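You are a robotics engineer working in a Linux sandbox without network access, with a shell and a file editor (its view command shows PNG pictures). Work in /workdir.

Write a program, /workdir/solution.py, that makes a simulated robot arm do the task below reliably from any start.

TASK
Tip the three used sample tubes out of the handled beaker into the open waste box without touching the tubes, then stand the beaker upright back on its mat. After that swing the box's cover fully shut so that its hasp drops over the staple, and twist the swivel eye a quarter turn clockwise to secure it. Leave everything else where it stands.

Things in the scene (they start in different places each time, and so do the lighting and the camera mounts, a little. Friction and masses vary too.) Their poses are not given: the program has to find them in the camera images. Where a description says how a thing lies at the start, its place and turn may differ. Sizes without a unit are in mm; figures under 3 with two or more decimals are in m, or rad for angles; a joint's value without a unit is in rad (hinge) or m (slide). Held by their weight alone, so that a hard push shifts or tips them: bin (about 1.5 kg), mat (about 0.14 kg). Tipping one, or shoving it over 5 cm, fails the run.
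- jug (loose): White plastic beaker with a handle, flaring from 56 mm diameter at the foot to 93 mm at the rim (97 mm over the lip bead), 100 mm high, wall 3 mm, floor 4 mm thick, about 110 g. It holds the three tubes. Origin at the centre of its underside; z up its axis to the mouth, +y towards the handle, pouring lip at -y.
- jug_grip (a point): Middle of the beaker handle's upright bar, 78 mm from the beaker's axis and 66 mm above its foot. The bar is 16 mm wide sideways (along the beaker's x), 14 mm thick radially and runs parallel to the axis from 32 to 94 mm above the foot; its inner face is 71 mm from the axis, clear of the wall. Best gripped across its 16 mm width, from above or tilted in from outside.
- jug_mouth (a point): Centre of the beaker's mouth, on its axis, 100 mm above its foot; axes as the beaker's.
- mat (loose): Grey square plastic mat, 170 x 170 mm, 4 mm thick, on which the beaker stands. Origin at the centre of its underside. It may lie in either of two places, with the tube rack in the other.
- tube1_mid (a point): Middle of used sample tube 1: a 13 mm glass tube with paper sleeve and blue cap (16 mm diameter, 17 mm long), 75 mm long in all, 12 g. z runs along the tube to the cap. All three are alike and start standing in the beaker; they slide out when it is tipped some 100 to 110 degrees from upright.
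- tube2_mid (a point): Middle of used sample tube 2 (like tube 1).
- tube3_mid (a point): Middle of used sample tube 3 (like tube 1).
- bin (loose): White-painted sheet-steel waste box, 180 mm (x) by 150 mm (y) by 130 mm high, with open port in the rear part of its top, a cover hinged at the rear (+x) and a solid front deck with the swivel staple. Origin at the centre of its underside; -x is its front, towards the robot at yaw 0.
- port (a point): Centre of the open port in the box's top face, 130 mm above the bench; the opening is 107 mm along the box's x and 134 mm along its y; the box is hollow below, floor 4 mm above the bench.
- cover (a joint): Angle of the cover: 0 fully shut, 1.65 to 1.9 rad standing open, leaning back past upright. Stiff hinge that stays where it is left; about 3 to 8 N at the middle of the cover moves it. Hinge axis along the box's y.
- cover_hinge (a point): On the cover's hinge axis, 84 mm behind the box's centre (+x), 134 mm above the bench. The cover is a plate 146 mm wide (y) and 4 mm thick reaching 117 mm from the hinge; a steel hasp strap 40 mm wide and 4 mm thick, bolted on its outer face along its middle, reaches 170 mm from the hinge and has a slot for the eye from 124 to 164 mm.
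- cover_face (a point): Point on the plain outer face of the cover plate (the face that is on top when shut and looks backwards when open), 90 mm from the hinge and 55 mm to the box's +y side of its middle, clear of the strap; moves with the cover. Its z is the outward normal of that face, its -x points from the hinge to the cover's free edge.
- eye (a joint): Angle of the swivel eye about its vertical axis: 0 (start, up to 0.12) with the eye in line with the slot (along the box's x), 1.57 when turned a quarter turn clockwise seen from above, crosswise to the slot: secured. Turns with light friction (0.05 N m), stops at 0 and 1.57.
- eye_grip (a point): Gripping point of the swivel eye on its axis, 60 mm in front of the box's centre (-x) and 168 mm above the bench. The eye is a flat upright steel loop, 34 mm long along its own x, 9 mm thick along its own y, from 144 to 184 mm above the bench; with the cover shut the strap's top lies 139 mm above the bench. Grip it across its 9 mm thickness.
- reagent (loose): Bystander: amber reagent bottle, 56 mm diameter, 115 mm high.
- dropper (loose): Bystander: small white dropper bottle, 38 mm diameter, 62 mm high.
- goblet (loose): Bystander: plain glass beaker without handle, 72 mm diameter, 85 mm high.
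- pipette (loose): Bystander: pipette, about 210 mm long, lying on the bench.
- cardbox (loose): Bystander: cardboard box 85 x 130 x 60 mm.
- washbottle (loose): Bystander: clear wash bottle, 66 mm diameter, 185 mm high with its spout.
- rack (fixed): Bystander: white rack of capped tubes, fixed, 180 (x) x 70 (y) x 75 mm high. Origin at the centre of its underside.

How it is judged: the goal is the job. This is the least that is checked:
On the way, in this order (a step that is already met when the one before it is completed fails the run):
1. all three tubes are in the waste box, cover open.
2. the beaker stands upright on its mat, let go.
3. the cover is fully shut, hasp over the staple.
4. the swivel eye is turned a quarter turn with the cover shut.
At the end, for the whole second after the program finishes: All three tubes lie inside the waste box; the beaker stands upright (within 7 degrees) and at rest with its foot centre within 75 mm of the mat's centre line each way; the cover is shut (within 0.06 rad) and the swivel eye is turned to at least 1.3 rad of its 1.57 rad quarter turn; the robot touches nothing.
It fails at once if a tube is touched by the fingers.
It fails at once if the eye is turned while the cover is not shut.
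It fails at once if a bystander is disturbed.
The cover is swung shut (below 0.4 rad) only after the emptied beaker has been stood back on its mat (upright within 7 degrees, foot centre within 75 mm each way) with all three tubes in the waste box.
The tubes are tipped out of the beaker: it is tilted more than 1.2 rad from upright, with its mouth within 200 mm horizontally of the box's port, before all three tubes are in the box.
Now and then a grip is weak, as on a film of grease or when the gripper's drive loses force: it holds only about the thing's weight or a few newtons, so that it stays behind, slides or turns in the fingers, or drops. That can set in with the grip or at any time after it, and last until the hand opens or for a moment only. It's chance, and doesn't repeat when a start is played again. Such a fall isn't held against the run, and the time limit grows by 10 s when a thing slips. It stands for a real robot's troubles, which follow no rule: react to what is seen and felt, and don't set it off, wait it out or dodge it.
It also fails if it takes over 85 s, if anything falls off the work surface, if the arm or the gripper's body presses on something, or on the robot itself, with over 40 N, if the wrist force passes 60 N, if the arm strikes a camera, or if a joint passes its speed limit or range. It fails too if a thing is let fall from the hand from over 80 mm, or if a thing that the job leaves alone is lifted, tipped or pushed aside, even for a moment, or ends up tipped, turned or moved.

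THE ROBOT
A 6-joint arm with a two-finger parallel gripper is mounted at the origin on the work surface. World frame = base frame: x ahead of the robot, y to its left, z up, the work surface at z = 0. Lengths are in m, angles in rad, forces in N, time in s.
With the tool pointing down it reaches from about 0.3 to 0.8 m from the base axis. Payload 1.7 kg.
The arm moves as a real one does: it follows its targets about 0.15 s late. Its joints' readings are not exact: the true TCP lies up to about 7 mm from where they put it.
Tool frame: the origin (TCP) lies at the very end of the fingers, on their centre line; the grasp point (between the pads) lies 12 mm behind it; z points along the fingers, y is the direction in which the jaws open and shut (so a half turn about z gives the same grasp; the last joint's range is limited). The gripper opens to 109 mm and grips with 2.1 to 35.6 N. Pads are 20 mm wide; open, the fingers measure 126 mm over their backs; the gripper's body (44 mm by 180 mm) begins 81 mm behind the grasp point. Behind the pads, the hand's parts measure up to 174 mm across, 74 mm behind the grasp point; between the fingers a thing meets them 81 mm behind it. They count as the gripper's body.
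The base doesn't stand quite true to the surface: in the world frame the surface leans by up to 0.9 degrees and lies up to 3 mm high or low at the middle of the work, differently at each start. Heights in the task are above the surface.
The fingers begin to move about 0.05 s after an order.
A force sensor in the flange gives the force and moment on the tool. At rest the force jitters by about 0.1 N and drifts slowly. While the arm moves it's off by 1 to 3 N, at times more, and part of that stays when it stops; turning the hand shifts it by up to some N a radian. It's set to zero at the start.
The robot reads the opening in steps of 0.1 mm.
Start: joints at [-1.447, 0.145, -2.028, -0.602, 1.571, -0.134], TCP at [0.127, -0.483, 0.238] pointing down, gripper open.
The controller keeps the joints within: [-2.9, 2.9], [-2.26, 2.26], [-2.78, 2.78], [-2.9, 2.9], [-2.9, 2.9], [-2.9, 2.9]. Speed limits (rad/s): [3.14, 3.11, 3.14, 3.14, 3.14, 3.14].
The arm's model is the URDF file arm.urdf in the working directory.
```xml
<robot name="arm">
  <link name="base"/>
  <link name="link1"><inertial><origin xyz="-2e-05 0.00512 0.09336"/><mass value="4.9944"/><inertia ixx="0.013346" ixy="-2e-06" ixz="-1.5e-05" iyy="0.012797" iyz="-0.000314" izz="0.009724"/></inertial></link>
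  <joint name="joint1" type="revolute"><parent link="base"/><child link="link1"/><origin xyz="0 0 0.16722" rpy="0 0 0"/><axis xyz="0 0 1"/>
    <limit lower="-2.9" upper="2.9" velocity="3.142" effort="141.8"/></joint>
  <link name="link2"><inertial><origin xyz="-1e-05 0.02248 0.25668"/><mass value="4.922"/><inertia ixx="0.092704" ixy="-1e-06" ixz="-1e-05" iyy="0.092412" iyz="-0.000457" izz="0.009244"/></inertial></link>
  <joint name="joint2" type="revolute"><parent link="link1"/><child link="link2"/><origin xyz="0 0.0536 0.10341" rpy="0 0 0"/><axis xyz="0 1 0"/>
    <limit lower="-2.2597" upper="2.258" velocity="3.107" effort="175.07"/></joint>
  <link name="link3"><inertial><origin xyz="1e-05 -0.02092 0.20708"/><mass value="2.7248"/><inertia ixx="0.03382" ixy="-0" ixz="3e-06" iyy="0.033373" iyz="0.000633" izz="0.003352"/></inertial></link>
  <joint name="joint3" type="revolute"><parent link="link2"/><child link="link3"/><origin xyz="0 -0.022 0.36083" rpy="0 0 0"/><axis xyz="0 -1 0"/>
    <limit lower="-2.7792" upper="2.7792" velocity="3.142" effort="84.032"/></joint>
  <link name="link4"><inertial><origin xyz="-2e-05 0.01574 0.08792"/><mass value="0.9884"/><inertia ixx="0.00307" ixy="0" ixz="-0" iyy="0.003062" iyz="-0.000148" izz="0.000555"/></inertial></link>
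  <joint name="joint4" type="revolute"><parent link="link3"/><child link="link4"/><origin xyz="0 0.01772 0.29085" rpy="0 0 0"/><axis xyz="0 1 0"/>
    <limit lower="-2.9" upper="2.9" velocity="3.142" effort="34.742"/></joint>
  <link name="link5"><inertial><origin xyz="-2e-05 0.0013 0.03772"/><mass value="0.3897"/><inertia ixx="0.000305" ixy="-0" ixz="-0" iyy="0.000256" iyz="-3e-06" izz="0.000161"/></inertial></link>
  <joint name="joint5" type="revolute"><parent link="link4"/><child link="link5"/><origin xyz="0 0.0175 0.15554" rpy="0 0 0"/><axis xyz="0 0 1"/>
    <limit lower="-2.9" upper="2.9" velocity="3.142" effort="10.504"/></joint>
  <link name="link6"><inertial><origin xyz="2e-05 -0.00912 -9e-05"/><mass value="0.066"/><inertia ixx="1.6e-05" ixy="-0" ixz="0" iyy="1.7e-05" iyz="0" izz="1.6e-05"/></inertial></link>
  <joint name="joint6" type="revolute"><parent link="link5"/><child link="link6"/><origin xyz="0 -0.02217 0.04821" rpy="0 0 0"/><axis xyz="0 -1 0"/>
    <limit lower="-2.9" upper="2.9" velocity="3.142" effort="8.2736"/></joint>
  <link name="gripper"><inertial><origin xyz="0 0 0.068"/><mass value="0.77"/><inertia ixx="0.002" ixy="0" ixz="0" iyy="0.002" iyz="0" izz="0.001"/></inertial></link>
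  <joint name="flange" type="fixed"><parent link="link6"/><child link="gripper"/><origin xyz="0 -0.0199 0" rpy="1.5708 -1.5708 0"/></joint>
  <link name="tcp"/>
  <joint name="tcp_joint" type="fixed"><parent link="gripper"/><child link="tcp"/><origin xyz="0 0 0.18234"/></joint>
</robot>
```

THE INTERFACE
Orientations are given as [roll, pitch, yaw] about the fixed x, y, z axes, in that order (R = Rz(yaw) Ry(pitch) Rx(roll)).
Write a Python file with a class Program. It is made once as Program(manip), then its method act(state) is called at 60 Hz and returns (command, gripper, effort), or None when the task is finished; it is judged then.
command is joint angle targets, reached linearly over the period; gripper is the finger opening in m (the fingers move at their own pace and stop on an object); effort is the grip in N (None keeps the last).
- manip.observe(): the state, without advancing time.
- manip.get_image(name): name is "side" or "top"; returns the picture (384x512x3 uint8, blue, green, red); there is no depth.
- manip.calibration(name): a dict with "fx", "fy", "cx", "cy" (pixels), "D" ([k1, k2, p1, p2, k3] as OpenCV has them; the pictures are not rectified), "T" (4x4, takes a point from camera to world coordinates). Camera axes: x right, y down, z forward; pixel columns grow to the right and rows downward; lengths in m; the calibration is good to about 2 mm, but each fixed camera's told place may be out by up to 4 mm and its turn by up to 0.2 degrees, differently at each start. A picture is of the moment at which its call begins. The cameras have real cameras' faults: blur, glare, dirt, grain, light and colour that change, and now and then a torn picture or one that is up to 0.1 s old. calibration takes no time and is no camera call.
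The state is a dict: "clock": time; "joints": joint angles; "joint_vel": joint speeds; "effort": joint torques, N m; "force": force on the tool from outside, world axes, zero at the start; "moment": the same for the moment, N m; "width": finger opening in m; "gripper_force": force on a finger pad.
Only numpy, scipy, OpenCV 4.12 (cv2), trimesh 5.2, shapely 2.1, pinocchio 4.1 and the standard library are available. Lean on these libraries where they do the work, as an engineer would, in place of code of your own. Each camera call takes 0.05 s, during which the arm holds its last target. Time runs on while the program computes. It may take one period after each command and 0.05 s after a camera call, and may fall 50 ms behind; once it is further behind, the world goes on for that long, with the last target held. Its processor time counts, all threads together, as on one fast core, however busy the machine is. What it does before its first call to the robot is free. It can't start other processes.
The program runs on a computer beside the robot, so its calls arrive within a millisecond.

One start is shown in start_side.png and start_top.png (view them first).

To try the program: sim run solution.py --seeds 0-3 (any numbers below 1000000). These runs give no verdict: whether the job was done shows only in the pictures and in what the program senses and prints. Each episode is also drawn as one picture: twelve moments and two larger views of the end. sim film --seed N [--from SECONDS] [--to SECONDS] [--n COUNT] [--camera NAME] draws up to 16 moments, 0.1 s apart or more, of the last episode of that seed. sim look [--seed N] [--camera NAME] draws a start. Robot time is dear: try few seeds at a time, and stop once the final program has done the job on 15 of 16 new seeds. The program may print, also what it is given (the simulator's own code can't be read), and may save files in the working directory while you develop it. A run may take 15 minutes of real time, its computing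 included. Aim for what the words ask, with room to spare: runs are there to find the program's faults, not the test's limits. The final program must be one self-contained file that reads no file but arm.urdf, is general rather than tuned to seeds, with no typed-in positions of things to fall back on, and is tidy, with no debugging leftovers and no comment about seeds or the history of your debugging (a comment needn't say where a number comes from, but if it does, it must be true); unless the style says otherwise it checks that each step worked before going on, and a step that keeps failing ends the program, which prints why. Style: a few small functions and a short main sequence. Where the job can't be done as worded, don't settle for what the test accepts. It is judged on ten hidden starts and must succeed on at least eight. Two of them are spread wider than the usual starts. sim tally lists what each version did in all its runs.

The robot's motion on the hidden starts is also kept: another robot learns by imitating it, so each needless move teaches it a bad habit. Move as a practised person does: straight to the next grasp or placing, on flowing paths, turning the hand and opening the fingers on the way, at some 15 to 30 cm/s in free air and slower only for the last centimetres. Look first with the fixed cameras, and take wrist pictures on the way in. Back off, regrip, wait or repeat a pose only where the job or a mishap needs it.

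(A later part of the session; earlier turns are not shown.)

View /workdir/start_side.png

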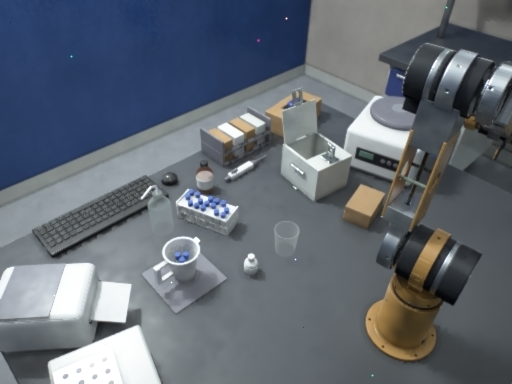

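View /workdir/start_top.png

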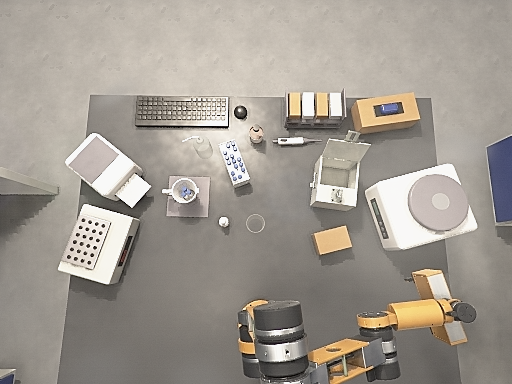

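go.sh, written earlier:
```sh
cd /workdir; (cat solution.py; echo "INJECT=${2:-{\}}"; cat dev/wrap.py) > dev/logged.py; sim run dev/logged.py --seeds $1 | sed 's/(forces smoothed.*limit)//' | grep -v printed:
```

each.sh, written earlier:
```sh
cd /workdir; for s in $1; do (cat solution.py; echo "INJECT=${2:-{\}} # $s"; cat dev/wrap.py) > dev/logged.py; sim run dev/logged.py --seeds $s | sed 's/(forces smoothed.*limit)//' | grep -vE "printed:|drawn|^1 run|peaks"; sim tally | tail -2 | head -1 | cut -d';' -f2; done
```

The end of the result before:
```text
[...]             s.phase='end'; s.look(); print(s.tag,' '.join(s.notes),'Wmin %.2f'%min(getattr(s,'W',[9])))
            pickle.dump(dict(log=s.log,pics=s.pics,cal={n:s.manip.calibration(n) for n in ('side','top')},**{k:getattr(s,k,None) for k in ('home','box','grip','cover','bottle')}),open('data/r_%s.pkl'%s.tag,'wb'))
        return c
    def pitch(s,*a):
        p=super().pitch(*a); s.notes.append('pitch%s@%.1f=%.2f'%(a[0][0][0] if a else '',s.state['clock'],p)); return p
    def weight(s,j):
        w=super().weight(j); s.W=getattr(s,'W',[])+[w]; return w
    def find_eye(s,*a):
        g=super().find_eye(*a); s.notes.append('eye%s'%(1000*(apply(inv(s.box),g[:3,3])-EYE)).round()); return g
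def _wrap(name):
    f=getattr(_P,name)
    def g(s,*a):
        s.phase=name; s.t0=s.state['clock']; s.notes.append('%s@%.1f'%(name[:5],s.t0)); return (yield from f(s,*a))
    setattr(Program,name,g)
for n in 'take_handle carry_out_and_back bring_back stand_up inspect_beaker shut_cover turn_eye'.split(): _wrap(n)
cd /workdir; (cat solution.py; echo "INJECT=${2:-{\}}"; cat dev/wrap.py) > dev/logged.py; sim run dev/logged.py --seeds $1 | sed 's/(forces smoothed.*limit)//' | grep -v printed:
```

```bash
cd /workdir; sed -n 316,470p solution.py; cat dev/each.sh dev/an.py
```

```bash
cd /workdir; sed -i 's/def weight(s,j):/def weight(s):/; s/super().weight(j)/super().weight()/' dev/wrap.py; bash dev/go.sh 27,9 "{'0.209718':('carry_out_and_back',1.7,99,2.1),'0.234300':('carry_out_and_back',3.8,99,3.5)}"; sim tally | tail -2
```

```text
    x, y, z = apply(T, HAND).T
    # The instruments along the bench's sides and the bottles at its back are taller than what stands in the middle.
    floor = np.select([y < -0.49, y < -0.38, (y > 0.475) & (x > 0.47), (y > 0.47) | (x > 0.71)], [0.195, 0.175, 0.133, 0.124], 0.1)
    if abs(fk(q) - T).max() > 1e-3 or DATA.oMi[4].translation[2] < 0.15 or np.any(z < floor):
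        return np.inf
    return 0.07 / -q[2] + 0.02 / (min((HIGHEST - q).min(), (q - LOWEST).min()) + 0.01)


def joint_path(q, legs, blend=0.5):
    """60 Hz joint targets along straight legs (pose, speed), with rounded corners and a soft start and end."""
    qs, times, A = [q], [0], fk(q)
    for B, speed in legs:
        length, angle = norm((B - A)[:3, 3]), norm(pin.log3(A[:3, :3].T @ B[:3, :3]))
        n = 1 + int(length / 0.04 + angle / 0.15)
        for i in range(n):
            qs.append(ik(between(A, B, (i + 1) / n), qs[-1]))
            times.append(times[-1] + max(length / speed / n, angle / 1.2 / n, abs(qs[-1] - qs[-2]).max() / 1.6))
        A = B
    window, ticks = np.hanning(round(60 * blend)), np.arange(0.05 - blend, times[-1] + blend - 0.02, 1 / 60)
    return np.transpose([np.convolve(np.interp(ticks, times, j), window / window.sum(), "valid") for j in np.transpose(qs)])


def pour_legs(box, heading, roll):
    """The beaker's poses and speeds from beside the box to tipped 120 degrees, the rim's lowest point dipping into the port."""
    stages = ((0.125, 0.21, 0.5, FAST), (0.04, 0.195, 1.1, 0.17), (0.016, 0.172, 1.55, 0.14),
              (0.016, 0.128, 1.8, 0.12), (0.016, 0.122, 1.9, 0.06), (0.016, 0.122, 2.09, 0.06))
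    spout = pose((0, 0.0485, -0.1), roll * Z)
    return [(box @ pose((0.022 + 0.2 * heading * (z - 0.11), y, z), heading * Z) @ pose(turn=tilt * X) @ spout, speed)
            for y, z, tilt, speed in stages]


def cover_gap(points, poses, cover):
    """The least distance from the cover and its hasp to points carried through the poses."""
    P = np.array([apply(inv(cover) @ T, points) for T in poses])
    P = np.linspace(P[:-1], P[1:], 6)
    parts = (((-0.0585, 0, 0), (0.0585, 0.073, 0.003)), ((-0.085, 0, 0.003), (0.085, 0.02, 0.002)))
    return min(norm(np.maximum(abs(P - middle) - half, 0), axis=-1).min() for middle, half in parts)


def plan_pours(box, angle):
    """Cost and legs of the easiest pour by the grip's lean. Pouring askew or rolling the handle inwards adds reach."""
    cover, pours = box @ pose(HINGE, angle * Y), dict.fromkeys(GRIPS, (np.inf, None))
    for heading, roll in itertools.product((0, -0.15, -0.3, -0.42), (0, 0.25, 0.5, 0.75)):
        legs = pour_legs(box, heading, roll)
        poses = [T for T, _ in legs]
        if cover_gap(JUG_WALL, poses, cover) < 0.008:
            continue
        for lean, grip in GRIPS.items():
            cost = 0.3 * lean + 0.2 * roll - 0.5 * heading + strain(poses[-1] @ grip, POUR_JOINTS)
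            if cost < pours[lean][0] and cover_gap(apply(grip, HAND), poses, cover) > 0.015:
                pours[lean] = cost, legs
    return pours


def pick_cost(grasp, bottle):
    hand = apply(inv(bottle) @ grasp, HAND)
    columns = [((0, 0, 0.13), 0.033), ((0, 0, 0.18), 0.016), *((p, 0.006) for p in SPOUT)]
    room = min(np.maximum(norm(hand[:, :2] - top[:2], axis=1) - radius, hand[:, 2] - top[2]).min()
               for top, radius in columns)
    return strain(grasp, PICK_JOINTS) + 0.01 / room if room > 0.01 else np.inf


def plan_grip(jug, bottle, pours):
    """Cost and lean of the grip that best suits both the pick and the pour."""
    return min((pours[lean][0] + pick_cost(jug @ grip, bottle), lean) for lean, grip in GRIPS.items())


def plan_turn(jug, bottle, pours):
    """A grip, and the pose on the mat to which it can turn the beaker so that a pouring grip has room."""
    options = []
    for shift, yaw in itertools.product(((0, 0, 0), (-0.025, -0.025, 0)), (-0.7, -0.35, 0, 0.35, 0.7, 1)):
        turned = pose(shift) @ jug @ pose(turn=yaw * Z)
        later = plan_grip(turned, bottle, pours)[0] + 0.2 * abs(yaw) + 5 * norm(shift)
        options += [(later + pick_cost(jug @ grip, bottle) + pick_cost(turned @ grip, bottle), grip, turned)
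                    for grip in GRIPS.values()]
    cost, grip, turned = min(options, key=lambda option: option[0])
    if cost == np.inf:
        raise Failure("the arm cannot both take the handle and reach the pour without hitting something")
    return grip, turned


def around(A, B, bottle):
    """A pose to pass through if the beaker's straight way from A to B would come near the bottle."""
    way = (B - A)[:2, 3]
    share = (bottle - A)[:2, 3] @ way / (way @ way)
    via = between(A, B, share)
    away = (via - bottle)[:3, 3] * (1, 1, 0)
    return [pose(away * (0.14 / norm(away) - 1)) @ via] if 0 < share < 1 and norm(away) < 0.12 else []


# ---------------------------------------------------------------- the job

def recent(history, ago=0.0):
    """From rows of (clock, values), the values some seconds ago, averaged over 0.05 s."""
    clock, *columns = np.transpose(history)
    return np.array([np.interp(clock[-1] - ago - np.arange(4) / 60, clock, c).mean() for c in columns])


class Program:
    def __init__(self, manip):
        self.manip, self.job = manip, self.run()
        self.opening, self.effort = 0.05, 35
        self.moments, self.velocities, self.surprises = deque(maxlen=5), deque(maxlen=2), deque(maxlen=20)

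    def act(self, state):
        self.state, self.hand = state, fk(state["joints"])
        twist = pin.computeFrameJacobian(ARM, DATA, np.asarray(state["joints"]), TCP) @ state["joint_vel"]
        self.velocities.append((state["clock"], *self.hand[:3, :3] @ (twist[:3] + np.cross(twist[3:], -0.06 * Z))))
        self.moments.append((state["clock"], *state["moment"]))
        try:
            return next(self.job, None)
        except Failure as why:
            print("Stopped:", why)
            return None

    def run(self):
        self.q = np.array(self.state["joints"])
        self.survey()
        yield from self.empty_beaker()
        yield from self.shut_cover()
        yield from self.turn_eye()

    # Sensing

    def look(self, shots=1):
        return [View(self.manip, name, shots) for name in CAMERAS]

    def survey(self):
        for _ in range(TRIES):
            views = self.look(2)
            self.start, self.box = find_jug(views), find_box(views)
            if self.start is not None and self.box is not None:
                self.first = dict(zip(CAMERAS, views))
                self.bottle, self.cover = find_bottle(views, self.start), cover_angle(views, self.box)
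                return
        raise Failure("the beaker or the waste box is not to be seen")

    def moment(self):
        return recent(self.moments)

    def lever(self):
        """From the flange to the held beaker's centre of mass."""
        return self.hand[:3, :3] @ (apply(inv(self.grip), (0, 0.008, 0.048)) + 0.182 * Z)

    def weight(self):
        """The weight in N that the hand bears, while it is turned as at the grasp."""
        arm = np.cross(self.lever(), -Z)
        return (self.moment() - self.unladen) @ arm / (arm @ arm)

    def lurch(self):
        """The last 0.2 s's change in the moment about the jaws' axis that a firmly held beaker does not explain."""
        period, *change = np.subtract(self.velocities[1], self.velocities[0])
        mass_moment = 0.062 * self.hand[:3, 2] + 0.14 * self.lever()        # the gripper's and the beaker's, kg m
        expected = np.cross(mass_moment, -9.81 * Z - np.array(change) / period)
        self.surprises.append((self.state["clock"], (self.state["moment"] - expected) @ self.hand[:3, 1]))
cd /workdir; for s in $1; do (cat solution.py; echo "INJECT=${2:-{\}} # $s"; cat dev/wrap.py) > dev/logged.py; sim run dev/logged.py --seeds $s | sed 's/(forces smoothed.*limit)//' | grep -vE "printed:|drawn|^1 run|peaks"; sim tally | tail -2 | head -1 | cut -d';' -f2; done
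import sys,pickle,glob,os; sys.path.insert(0,'.')
from solution import *
np.set_printoptions(precision=2,suppress=True,linewidth=200)
class M:
    def __init__(s,im,cal): s.im=im; s.cal=cal
    def calibration(s,n): return s.cal[n]
    def get_image(s,n): return s.im
def view(d,ph,n,k=-1):
    c=[p for p in d['pics'] if p[0]==ph and p[1]==n] or [p for p in d['pics'] if p[1]==n]; return View(M(c[k][3],d['cal']),n)
def crop(v,p,r,S):
    u,w=v.project(np.array([p]),np.eye(4)[None]); k=S/2/r
    im=cv2.warpAffine(v.image,np.array([[k,0,S/2-k*u[0,0]],[0,k,S/2-k*w[0,0]]]),(S,S),flags=cv2.INTER_CUBIC); lo,hi=np.percentile(im,(.3,99.7)); return np.clip((im-lo)*255/(hi-lo),0,255).astype(np.uint8)
def plot(d,W=1800,H=330):
    L=d['log']; t=np.array([l[1]['clock'] for l in L]); Mo=np.array([l[1]['moment'] for l in L]); im=np.full((H,W,3),255,np.uint8); k=W/t[-1]
    m=lambda ago: np.mean([[np.interp(t-ago-i/60,t,p) for p in Mo.T] for i in range(4)],0).T
    J=norm(m(0)-2*m(.1)+m(.2),axis=1); T=np.array([fk(l[1]['joints']) for l in L]); sp=np.r_[0,norm(np.diff(T[:,:3,3],axis=0),axis=1)/np.diff(t)]
    for s in range(int(t[-1])+1): cv2.line(im,(int(s*k),0),(int(s*k),H),(225,)*3); cv2.putText(im,str(s),(int(s*k),12),0,.4,(0,0,0))
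    for y in (H-1,H-1-40,H-1-80,130): cv2.line(im,(0,y),(W,y),(200,)*3)
    for y,c in [(130-100*Mo[:,0],(0,0,255)),(130-100*Mo[:,1],(0,160,0)),(130-100*Mo[:,2],(255,0,0)),(H-1-400*J,(0,0,0)),(H-1-400*sp,(255,0,255))]: cv2.polylines(im,[np.c_[t*k,y].astype(np.int32)],False,c,1,cv2.LINE_AA)
    return im
if __name__=='__main__':
  F=sorted(glob.glob('data/r_*'),key=os.path.getmtime)[-int(sys.argv[1]):]; rows=[];pl=[]
  for f in F:
    d=pickle.load(open(f,'rb')); B=d['box'];J=d['home']; S,T=view(d,'end','side'),view(d,'end','top'); I=view(d,'inspect_beaker','top'); T0=view(d,'start','top')
    b0=refine([view(d,'start','side'),T0],box_edges,B)[1]; b1=refine([S,T],box_edges,B,.02)[1]; s,j=refine([I],jug_edges,J)
    print(f[7:15],'box moved',(1000*(b1-b0)[:2,3]).round(),pin.log3(b1[:3,:3]@b0[:3,:3].T)[2].round(3),'jug score %.2f/%.2f blue %.3f/%.3f'%(s,refine([T0],jug_edges,J)[0],cap_blue(I,j),cap_blue(T0,J)),J[:2,3],pin.log3(J[:3,:3])[2].round(2),B[:2,3],pin.log3(B[:3,:3])[2].round(2))
    rows.append(cv2.putText(np.hstack([crop(I,B[:3,3]+.06*Z,30,225),crop(S,B[:3,3]+.12*Z,42,225),crop(S,J[:3,3]+.05*Z,45,225),crop(T,(.5,0,0),125,225)]),f[7:15],(3,15),0,.55,(0,0,255),2)); pl.append(cv2.putText(plot(d),f[7:15],(3,35),0,.55,(0,0,255),2))
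  if len(rows)%2: rows.append(rows[0]*0)
  cv2.imwrite('pics/end.png',np.vstack([np.hstack(rows[i:i+2]) for i in range(0,len(rows),2)])); cv2.imwrite('pics/plot.png',np.vstack(pl[-6:]))
```

```text
seed 27: ran (45.58 s, 0.97 s of it while the program computed)
  peaks : {'wrist_N': 18.35, 'joint_speed': 0.51}
    INJECT ('carry_out_and_back', 1.7, 99, 2.1) 8.5
    Slip: the beaker lurched in the fingers
    0.209718 take_@0.0 carry@6.8 bring@8.6 stand@11.0 pitch@11.0=1.17 inspe@17.2 take_@18.5 carry@20.7 pitch@26.4=0.00 pitcht@30.8=0.00 inspe@32.6 shut_@32.6 turn_@39.2 eye[ 0.  0. -0.] Wmin 1.37
seed 9: ran (25.85 s, 1.37 s of it while the program computed)
  peaks : {'wrist_N': 12.0, 'joint_speed': 0.51}
    INJECT ('carry_out_and_back', 3.8, 99, 3.5) 10.1583
    Slip: the beaker hangs askew in the fingers
    Stopped: the beaker has fallen and does not stand on or by its mat
    0.234300 take_@0.0 carry@6.4 pitch@11.7=0.00 pitcht@15.1=1.17 bring@15.1 stand@16.8 pitch@16.8=1.04 inspe@22.9 Wmin 1.74
seed 9 drawn, picture: /workdir/pics/film_72_9.png
seed 27 drawn, picture: /workdir/pics/film_72_27.png
2 run
version 20, dev/logged.py: 2 runs, on seeds 9,27; peak wrist force 18 N, highest fall 63 mm, largest shift of a thing to be left alone 0 mm
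The program as it stands hasn't run.
```

```bash
cd /workdir; sim film --seed 9 --from 9 --to 25.8 --n 16 --camera side; python3 dev/an.py 2
```

View /workdir/pics/film_72_9.png

```text
picture: /workdir/pics/part_3_9.png
0.234300 box moved [0. 0.] -0.0 jug score 0.12/0.30 blue 0.093/0.120 [0.52 0.18] 0.24 [ 0.41 -0.3 ] 0.12
0.209718 box moved [4. 0.] 0.007 jug score 0.45/0.43 blue -0.007/0.174 [0.54 0.36] 0.29 [ 0.53 -0.23] -0.07
```

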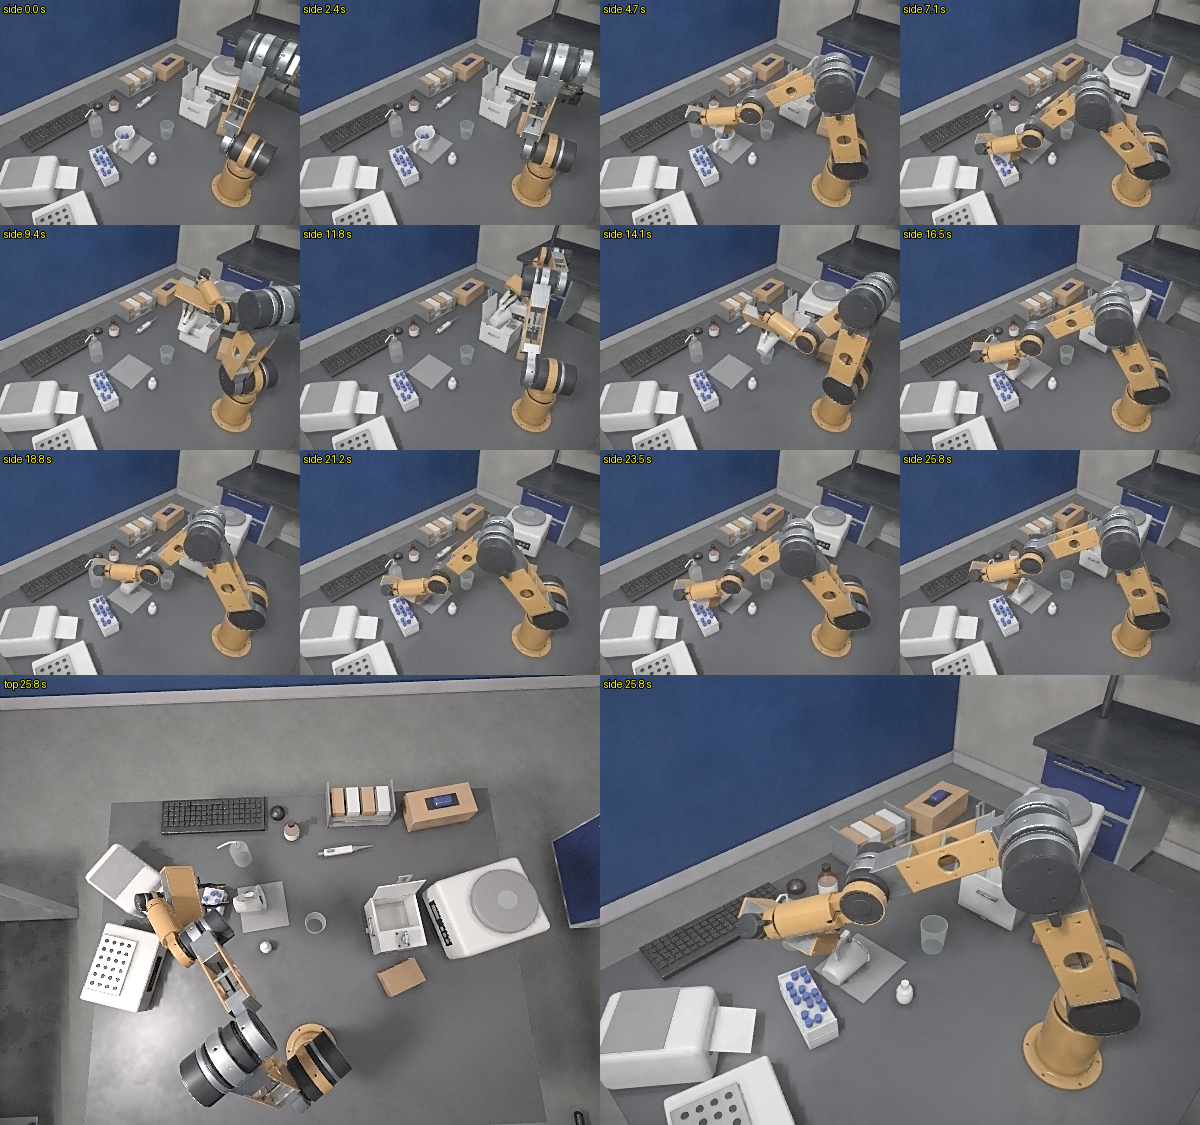

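```bash
cd /workdir; sim film --seed 9 --from 16 --to 25 --n 12 --camera top; python3 - <<'E'
import pickle,sys
from solution import *
np.set_printoptions(precision=3,suppress=True,linewidth=200)
d=pickle.load(open('data/r_0.234300.pkl','rb'))
place=d['home']@d['grip']
for ph,st,c in d['log'][::10]:
    if st['clock']>15:
        h=fk(st['joints']); print(ph[:8],'%.2f'%st['clock'],d['home'][:3,:3].T@(h-place)[:3,3],np.array(st['force']),np.array(st['moment']),st['width'],round(st['gripper_force'],1))
E
```

```text
picture: /workdir/pics/part_4_9.png
carry_ou 15.01 [-0.023 -0.04   0.138] [ 0.805  1.959 -0.961] [0.689 0.165 0.019] 0.01586 35.0
bring_ba 15.22 [-0.005 -0.01   0.123] [-0.764  0.945 -1.19 ] [0.768 0.13  0.051] 0.01586 35.0
bring_ba 15.39 [-0.002 -0.005  0.112] [-0.916  0.293 -1.754] [ 0.779  0.196 -0.006] 0.01586 35.0
bring_ba 15.56 [-0.001 -0.003  0.114] [-0.35   0.088 -0.932] [ 0.697  0.161 -0.011] 0.01586 35.0
bring_ba 15.72 [-0.001 -0.003  0.115] [-0.222  0.149 -1.38 ] [ 0.742  0.173 -0.005] 0.01586 35.0
bring_ba 15.89 [-0.001 -0.002  0.118] [-0.121  0.35  -1.048] [ 0.686  0.162 -0.007] 0.01586 35.0
bring_ba 16.06 [-0.    -0.001  0.12 ] [-0.638  0.269 -1.305] [0.714 0.176 0.001] 0.01586 35.0
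bring_ba 16.23 [-0.001 -0.001  0.118] [-0.431  0.384 -0.988] [0.693 0.17  0.003] 0.01586 35.0
bring_ba 16.39 [0.001 0.    0.113] [-0.118  0.654 -0.917] [ 0.728  0.183 -0.005] 0.01586 35.0
bring_ba 16.56 [0.001 0.    0.111] [-0.417  0.008 -1.21 ] [ 0.709  0.167 -0.01 ] 0.01586 35.0
bring_ba 16.73 [0.    0.    0.111] [-0.542 -0.026 -1.117] [ 0.728  0.175 -0.005] 0.01586 35.0
stand_up 16.99 [0.   0.   0.11] [-0.523 -0.032 -1.019] [0.713 0.167 0.001] 0.01586 35.0
stand_up 17.16 [ 0.   -0.    0.11] [-0.114 -0.011 -0.83 ] [0.705 0.162 0.005] 0.01586 35.0
stand_up 17.32 [ 0.    -0.008  0.106] [-0.257  0.248 -1.87 ] [0.744 0.179 0.002] 0.01586 35.0
stand_up 17.49 [-0.    -0.025  0.099] [-0.921  0.501 -0.696] [ 0.726  0.184 -0.001] 0.01586 35.0
stand_up 17.66 [-0.    -0.045  0.094] [-0.617  0.436 -0.708] [0.721 0.176 0.005] 0.01586 35.0
stand_up 17.82 [-0.    -0.064  0.09 ] [-0.567  0.821 -1.7  ] [0.721 0.171 0.008] 0.01586 35.0
stand_up 17.99 [ 0.001 -0.083  0.088] [ 0.029  0.932 -0.745] [0.718 0.163 0.023] 0.01586 35.0
stand_up 18.16 [ 0.    -0.101  0.083] [-1.684  0.601 -1.486] [0.69 0.17 0.01] 0.01586 35.0
stand_up 18.32 [-0.    -0.113  0.08 ] [-0.846  0.536 -1.06 ] [ 0.702  0.176 -0.001] 0.01586 35.0
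stand_up 18.49 [ 0.    -0.115  0.08 ] [-0.614  0.803 -1.447] [0.696 0.178 0.012] 0.01586 35.0
stand_up 18.66 [ 0.    -0.115  0.08 ] [-0.632  0.792 -1.237] [0.707 0.175 0.009] 0.01586 35.0
stand_up 18.82 [ 0.    -0.116  0.075] [-0.411  0.442 -0.737] [0.712 0.166 0.013] 0.01586 35.0
stand_up 18.99 [ 0.    -0.116  0.068] [-0.749  0.711 -0.777] [ 0.72   0.175 -0.003] 0.01586 35.0
stand_up 19.16 [ 0.    -0.116  0.062] [-0.991 -0.188 -0.906] [0.715 0.167 0.001] 0.01586 35.0
stand_up 19.32 [ 0.001 -0.116  0.057] [ 0.627 -0.9    5.461] [-0.366 -0.121  0.035] 0.01586 35.0
stand_up 19.49 [ 0.002 -0.116  0.054] [-0.987  1.51   7.874] [-0.421 -0.044 -0.066] 0.01586 35.0
stand_up 19.66 [ 0.002 -0.116  0.054] [-0.925  1.284  7.099] [-0.347 -0.024 -0.058] 0.01586 35.0
stand_up 19.82 [ 0.001 -0.115  0.054] [ 0.417 -1.957  7.524] [-0.802 -0.168 -0.03 ] 0.015989999999999997 35.0
stand_up 19.99 [ 0.    -0.108  0.052] [-0.468 -1.626  7.212] [-0.781 -0.166 -0.025] 0.015989999999999997 35.0
stand_up 20.16 [ 0.    -0.098  0.051] [ 0.888 -1.959  6.722] [-0.773 -0.196  0.004] 0.015989999999999997 35.0
stand_up 20.32 [ 0.001 -0.088  0.051] [ 0.303 -1.694  7.035] [-0.798 -0.184 -0.003] 0.015989999999999997 35.0
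stand_up 20.49 [ 0.001 -0.078  0.05 ] [ 0.673 -2.014  6.832] [-0.724 -0.17  -0.003] 0.015989999999999997 35.0
stand_up 20.66 [ 0.001 -0.068  0.047] [ 0.714 -1.891  7.168] [-0.71  -0.152 -0.021] 0.01612 35.0
stand_up 20.82 [ 0.001 -0.059  0.043] [-0.001 -1.842  6.798] [-0.691 -0.122 -0.023] 0.01612 35.0
stand_up 20.99 [ 0.001 -0.05   0.039] [ 0.311 -2.988  6.624] [-0.719 -0.134 -0.015] 0.015989999999999997 35.0
stand_up 21.16 [ 0.001 -0.041  0.034] [-0.372 -1.599  6.833] [-0.655 -0.14   0.004] 0.015989999999999997 35.0
stand_up 21.32 [ 0.001 -0.033  0.028] [ 0.1   -1.539  6.748] [-0.604 -0.149  0.011] 0.015989999999999997 35.0
stand_up 21.49 [ 0.002 -0.025  0.022] [-0.253 -0.609  7.506] [-0.55  -0.169  0.025] 0.01586 35.0
stand_up 21.66 [ 0.002 -0.017  0.015] [-0.786  0.786  7.204] [-0.451 -0.143  0.034] 0.014949999999999998 35.0
stand_up 21.82 [ 0.002 -0.011  0.008] [0.156 0.054 8.305] [-0.583 -0.144 -0.004] 0.011959999999999998 35.0
stand_up 21.99 [ 0.002 -0.005  0.001] [-0.432  0.414  7.867] [-0.563 -0.171  0.021] 0.011959999999999998 35.0
stand_up 22.16 [ 0.002 -0.003 -0.   ] [-1.34   0.99  12.454] [-1.224 -0.128 -0.147] 0.011959999999999998 35.0
stand_up 22.32 [ 0.003 -0.003 -0.001] [-2.396  0.608 12.673] [-1.35  -0.055 -0.246] 0.011309999999999999 34.8
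stand_up 22.49 [ 0.    -0.003 -0.003] [0.071 0.322 0.764] [ 0.465  0.1   -0.001] 0.02574 0.0
stand_up 22.66 [-0.001 -0.002 -0.004] [-0.31   0.106  0.619] [ 0.476  0.114 -0.007] 0.047709999999999995 0.0
stand_up 22.82 [-0.    -0.001 -0.004] [-0.513  0.139  1.026] [ 0.465  0.109 -0.01 ] 0.04991999999999999 0.0
inspect_ 23.04 [-0.    -0.    -0.003] [-0.627  0.128  0.68 ] [0.464 0.114 0.005] 0.05005 0.0
inspect_ 23.21 [-0.002 -0.001 -0.003] [-0.8    0.197 -0.573] [0.504 0.123 0.012] 0.05005 0.0
inspect_ 23.38 [-0.001 -0.     0.015] [ 0.076  0.004 -0.189] [0.472 0.103 0.008] 0.05005 0.0
inspect_ 23.54 [0.    0.    0.048] [0.718 0.815 1.253] [0.45  0.105 0.016] 0.05005 0.0
inspect_ 23.71 [0.001 0.    0.081] [-0.518  0.443  0.335] [0.472 0.111 0.002] 0.05005 0.0
inspect_ 23.88 [0.001 0.    0.114] [ 0.279 -0.024  0.168] [ 0.45   0.103 -0.018] 0.05005 0.0
inspect_ 24.04 [0.001 0.    0.136] [-0.588  0.976  0.621] [0.424 0.092 0.007] 0.05005 0.0
```

```bash
cd /workdir; cat dev/ed.py; PYTHONPATH=dev python3 - <<'E'
s=open('solution.py').read()
a=s.index('def find_jug('); b=s.index('def find_box(')
s=s[:a]+'''def upright_jugs(views, spots):
    return [best_yaw(views, jug_edges, T) for T in peaks(views, ring(0.047, 0.1, 24), spots, [0], 1, 3)]


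def find_jug(views):
    return best_fit(views, jug_edges, upright_jugs(views, bench(0.007, MAT_TOP)), 0.28)


def find_slipped_jug(views, home):
    """The beaker near its home: upright, tipped back on its handle or lying on its side."""
    spots = home[:3, 3] + grid(np.arange(-0.09, 0.09, 0.007), np.arange(-0.09, 0.09, 0.007), 0)
    tipped, lying = pose((0, -0.049, 0.014), -0.51 * X), pose(-home[:3, 3]) @ home @ pose(TOE, 1.37 * X) @ pose(-TOE)
    upright = upright_jugs(views, spots)
    fallen = [best_yaw(views, jug_edges, T @ lying)
              for T in peaks(views, apply(lying, JUG[::2]), spots + 0.06 * home[:3, 1], (-0.3, 0, 0.3), 1, 3)]
    return best_fit(views, jug_edges, upright + [upright[0] @ tipped] + fallen, 0.19)


'''+s[b:]
s=s.replace("find_jug([side, top], self.home)","find_slipped_jug([side, top], self.home)")
s=s.replace("def plan_turn(jug, bottle, pours):","def plan_turn(jug, home, bottle, pours):").replace("turned = pose(shift) @ jug @ pose(turn=yaw * Z)","turned = pose(shift) @ home @ pose(turn=yaw * Z)").replace("plan_turn(self.home, self.bottle, pours)","plan_turn(jug, self.home, self.bottle, pours)")
s=s.replace("""        self.surprises.clear()
""","""        start = self.hand
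        self.surprises.clear()
""").replace("            height = jug[2, 3] - self.home[2, 3]\n","            height = min((jug - self.home)[2, 3], norm((self.hand - start)[:3, 3]))\n")
open('solution.py','w').write(s)
E
cat > dev/ly.py <<'E'
import sys,time; sys.path.insert(0,'dev')
from an import *
out=[]
for tag in sys.argv[1:]:
    d=pickle.load(open('data/r_%s.pkl'%tag,'rb'))
    S=view(d,'inspect_beaker','side',0); T=view(d,'inspect_beaker','top',1)
    t=time.time(); J=find_slipped_jug([S,T],d['home']); print(time.time()-t)
    if J is None: print('none'); continue
    print(refine([S,T],jug_edges,J)[0]); print((inv(d['home'])@J).round(3).tolist(), cap_blue(T,J))
    pours=plan_pours(d['box'],d['cover']); print(plan_grip(J,d['bottle'],pours),[ (l,round(pick_cost(J@g,d['bottle']),2),round(pours[l][0],2)) for l,g in GRIPS.items()])
    row=[]
    for v in (S,T):
        p=apply(J,(0,0,.05)); im=crop(v,p,35,400); row.append(im.copy()); u0,w0=v.project(np.array([p]),np.eye(4)[None]); u,w=v.project(v.outline(jug_edges,J).mean(1),J[None])
        for a,b in zip(u[0],w[0]): cv2.circle(im,(int(200+(a-u0[0,0])*200/35),int(200+(b-w0[0,0])*200/35)),2,(0,0,255),-1)
        row.append(im)
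    out.append(np.hstack(row))
cv2.imwrite('pics/ly.png',np.vstack(out))
E
python3 dev/ly.py 0.234300 0.209718
```

View /workdir/pics/ly.png

```text
s=open('solution.py').read()
def rep(a,b):
    global s
    assert a in s,a; s=s.replace(a,b)
def cut(a,b,new):
    global s
    i=s.index(a); j=s.index(b,i) if b else len(s); s=s[:i]+new+s[j:]
def save(): open('solution.py','w').write(s)
0.40955686569213867
0.44746566
[[-0.86, 0.51, -0.016, 0.007], [-0.088, -0.18, -0.98, 0.071], [-0.502, -0.841, 0.199, 0.025], [0.0, 0.0, 0.0, 1.0]] 0.16059577
(np.float64(inf), 0) [(0, np.float64(inf), inf), (0.15, np.float64(inf), inf), (0.3, np.float64(inf), inf), (0.4, np.float64(inf), inf), (0.5, np.float64(inf), inf), (0.6, np.float64(inf), np.float64(0.52)), (0.7, np.float64(inf), np.float64(0.49)), (0.8, np.float64(inf), np.float64(0.46)), (0.9, np.float64(inf), np.float64(0.44))]
0.46668577194213867
0.3536997
[[1.0, -0.023, 0.0, 0.002], [0.023, 1.0, 0.0, 0.001], [0.0, 0.0, 1.0, -0.001], [0.0, 0.0, 0.0, 1.0]] 0.33577687
(np.float64(0.7295340699630071), 0.5) [(0, np.float64(0.12), inf), (0.15, np.float64(0.12), inf), (0.3, np.float64(0.12), inf), (0.4, np.float64(0.12), inf), (0.5, np.float64(0.12), np.float64(0.61)), (0.6, np.float64(inf), np.float64(0.5)), (0.7, np.float64(inf), np.float64(0.46)), (0.8, np.float64(inf), np.float64(0.43)), (0.9, np.float64(inf), np.float64(0.44))]
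```

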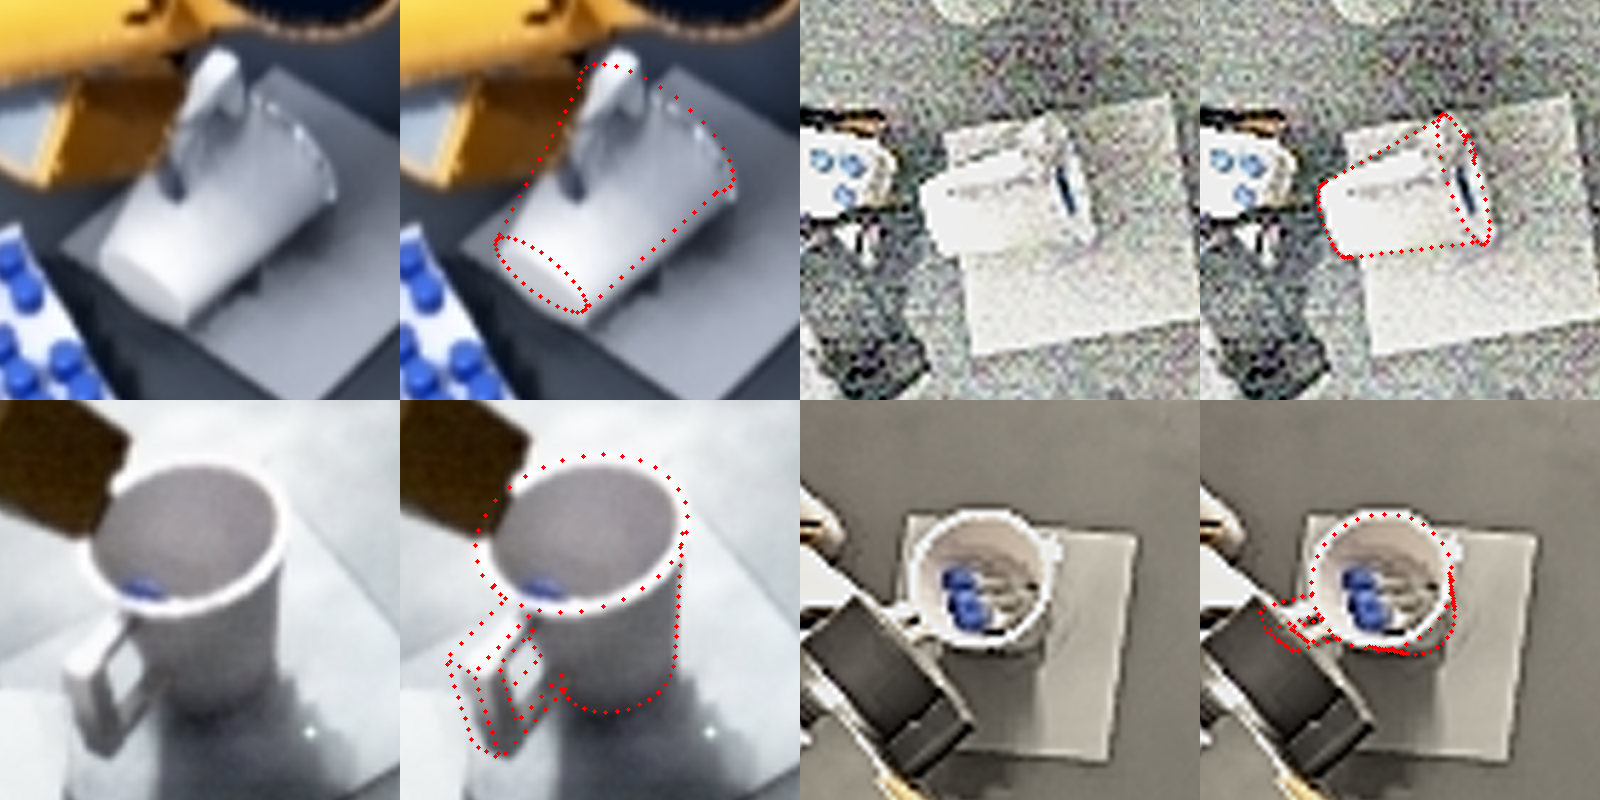

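```bash
cd /workdir; PYTHONPATH=dev python3 - <<'E'
from ed import *
rep('''def best_yaw(views, model, T):
    poses = T @ pose(turn=np.outer(np.arange(0, 6.28, 0.16), Z))
    return max(poses, key=lambda P: sum(v.match(v.outline(model, P), P, 0.7) for v in views))
''','''def find_handle(views, jug, span=np.pi):
    """The beaker's pose, spun about its axis to where the handle shows."""
    poses = jug @ pose(turn=np.outer(np.linspace(-span, span, 41), Z))
    return max(poses, key=lambda T: sum(v.match(v.outline(jug_edges, T), T, 0.7) for v in views))
''')
rep("best_yaw(views, jug_edges, T) for","find_handle(views, T) for")
cut("def find_slipped_jug","def find_box",'''def find_slipped_jug(views, home):
    """The beaker near its home: upright, tipped back on its handle or lying with its handle up."""
    steps = np.arange(-0.09, 0.09, 0.007)
    spots = home[:3, 3] + grid(steps, steps, 0)
    guesses = upright_jugs(views, spots)
    guesses.append(guesses[0] @ pose((0, -0.049, 0.014), -0.51 * X))
    lying = pose(-home[:3, 3]) @ home @ pose(TOE, 1.37 * X) @ pose(-TOE)
    for T in peaks(views, apply(lying, JUG[::2]), spots + 0.06 * home[:3, 1], (-0.3, 0, 0.3), 1, 3):
        guesses.append(find_handle(views, refine(views, jug_edges, T @ lying)[1], 0.6))
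    return best_fit(views, jug_edges, guesses, 0.19)


''')
rep('''"""The released beaker's pose and whether tubes are left in it."""''','''"""The released beaker's pose and whether tubes may be left in it."""''')
rep('the beaker has fallen and does not stand on or by its mat','the beaker has fallen where its handle cannot be taken')
rep("return jug, cap_blue(top, jug) >","return jug, jug[2, 2] < 0.5 or cap_blue(top, jug) >")
save()
E
python3 dev/ly.py 0.234300 0.209718
```

View /workdir/pics/ly.png

```text
0.4821500778198242
0.36763632
[[1.0, -0.027, -0.013, 0.007], [-0.007, 0.2, -0.98, 0.071], [0.029, 0.979, 0.199, 0.023], [0.0, 0.0, 0.0, 1.0]] 0.15629333
(np.float64(0.6783955200480452), 0.9) [(0, np.float64(0.32), inf), (0.15, np.float64(0.27), inf), (0.3, np.float64(0.25), inf), (0.4, np.float64(0.24), inf), (0.5, np.float64(0.24), inf), (0.6, np.float64(0.24), np.float64(0.52)), (0.7, np.float64(0.22), np.float64(0.49)), (0.8, np.float64(0.23), np.float64(0.46)), (0.9, np.float64(0.23), np.float64(0.44))]
0.4925270080566406
0.3537737
[[1.0, -0.021, 0.0, 0.002], [0.021, 1.0, 0.0, 0.001], [0.0, 0.0, 1.0, -0.001], [0.0, 0.0, 0.0, 1.0]] 0.33568445
(np.float64(0.729759070623179), 0.5) [(0, np.float64(0.12), inf), (0.15, np.float64(0.12), inf), (0.3, np.float64(0.12), inf), (0.4, np.float64(0.12), inf), (0.5, np.float64(0.12), np.float64(0.61)), (0.6, np.float64(inf), np.float64(0.5)), (0.7, np.float64(inf), np.float64(0.46)), (0.8, np.float64(inf), np.float64(0.43)), (0.9, np.float64(inf), np.float64(0.44))]
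```

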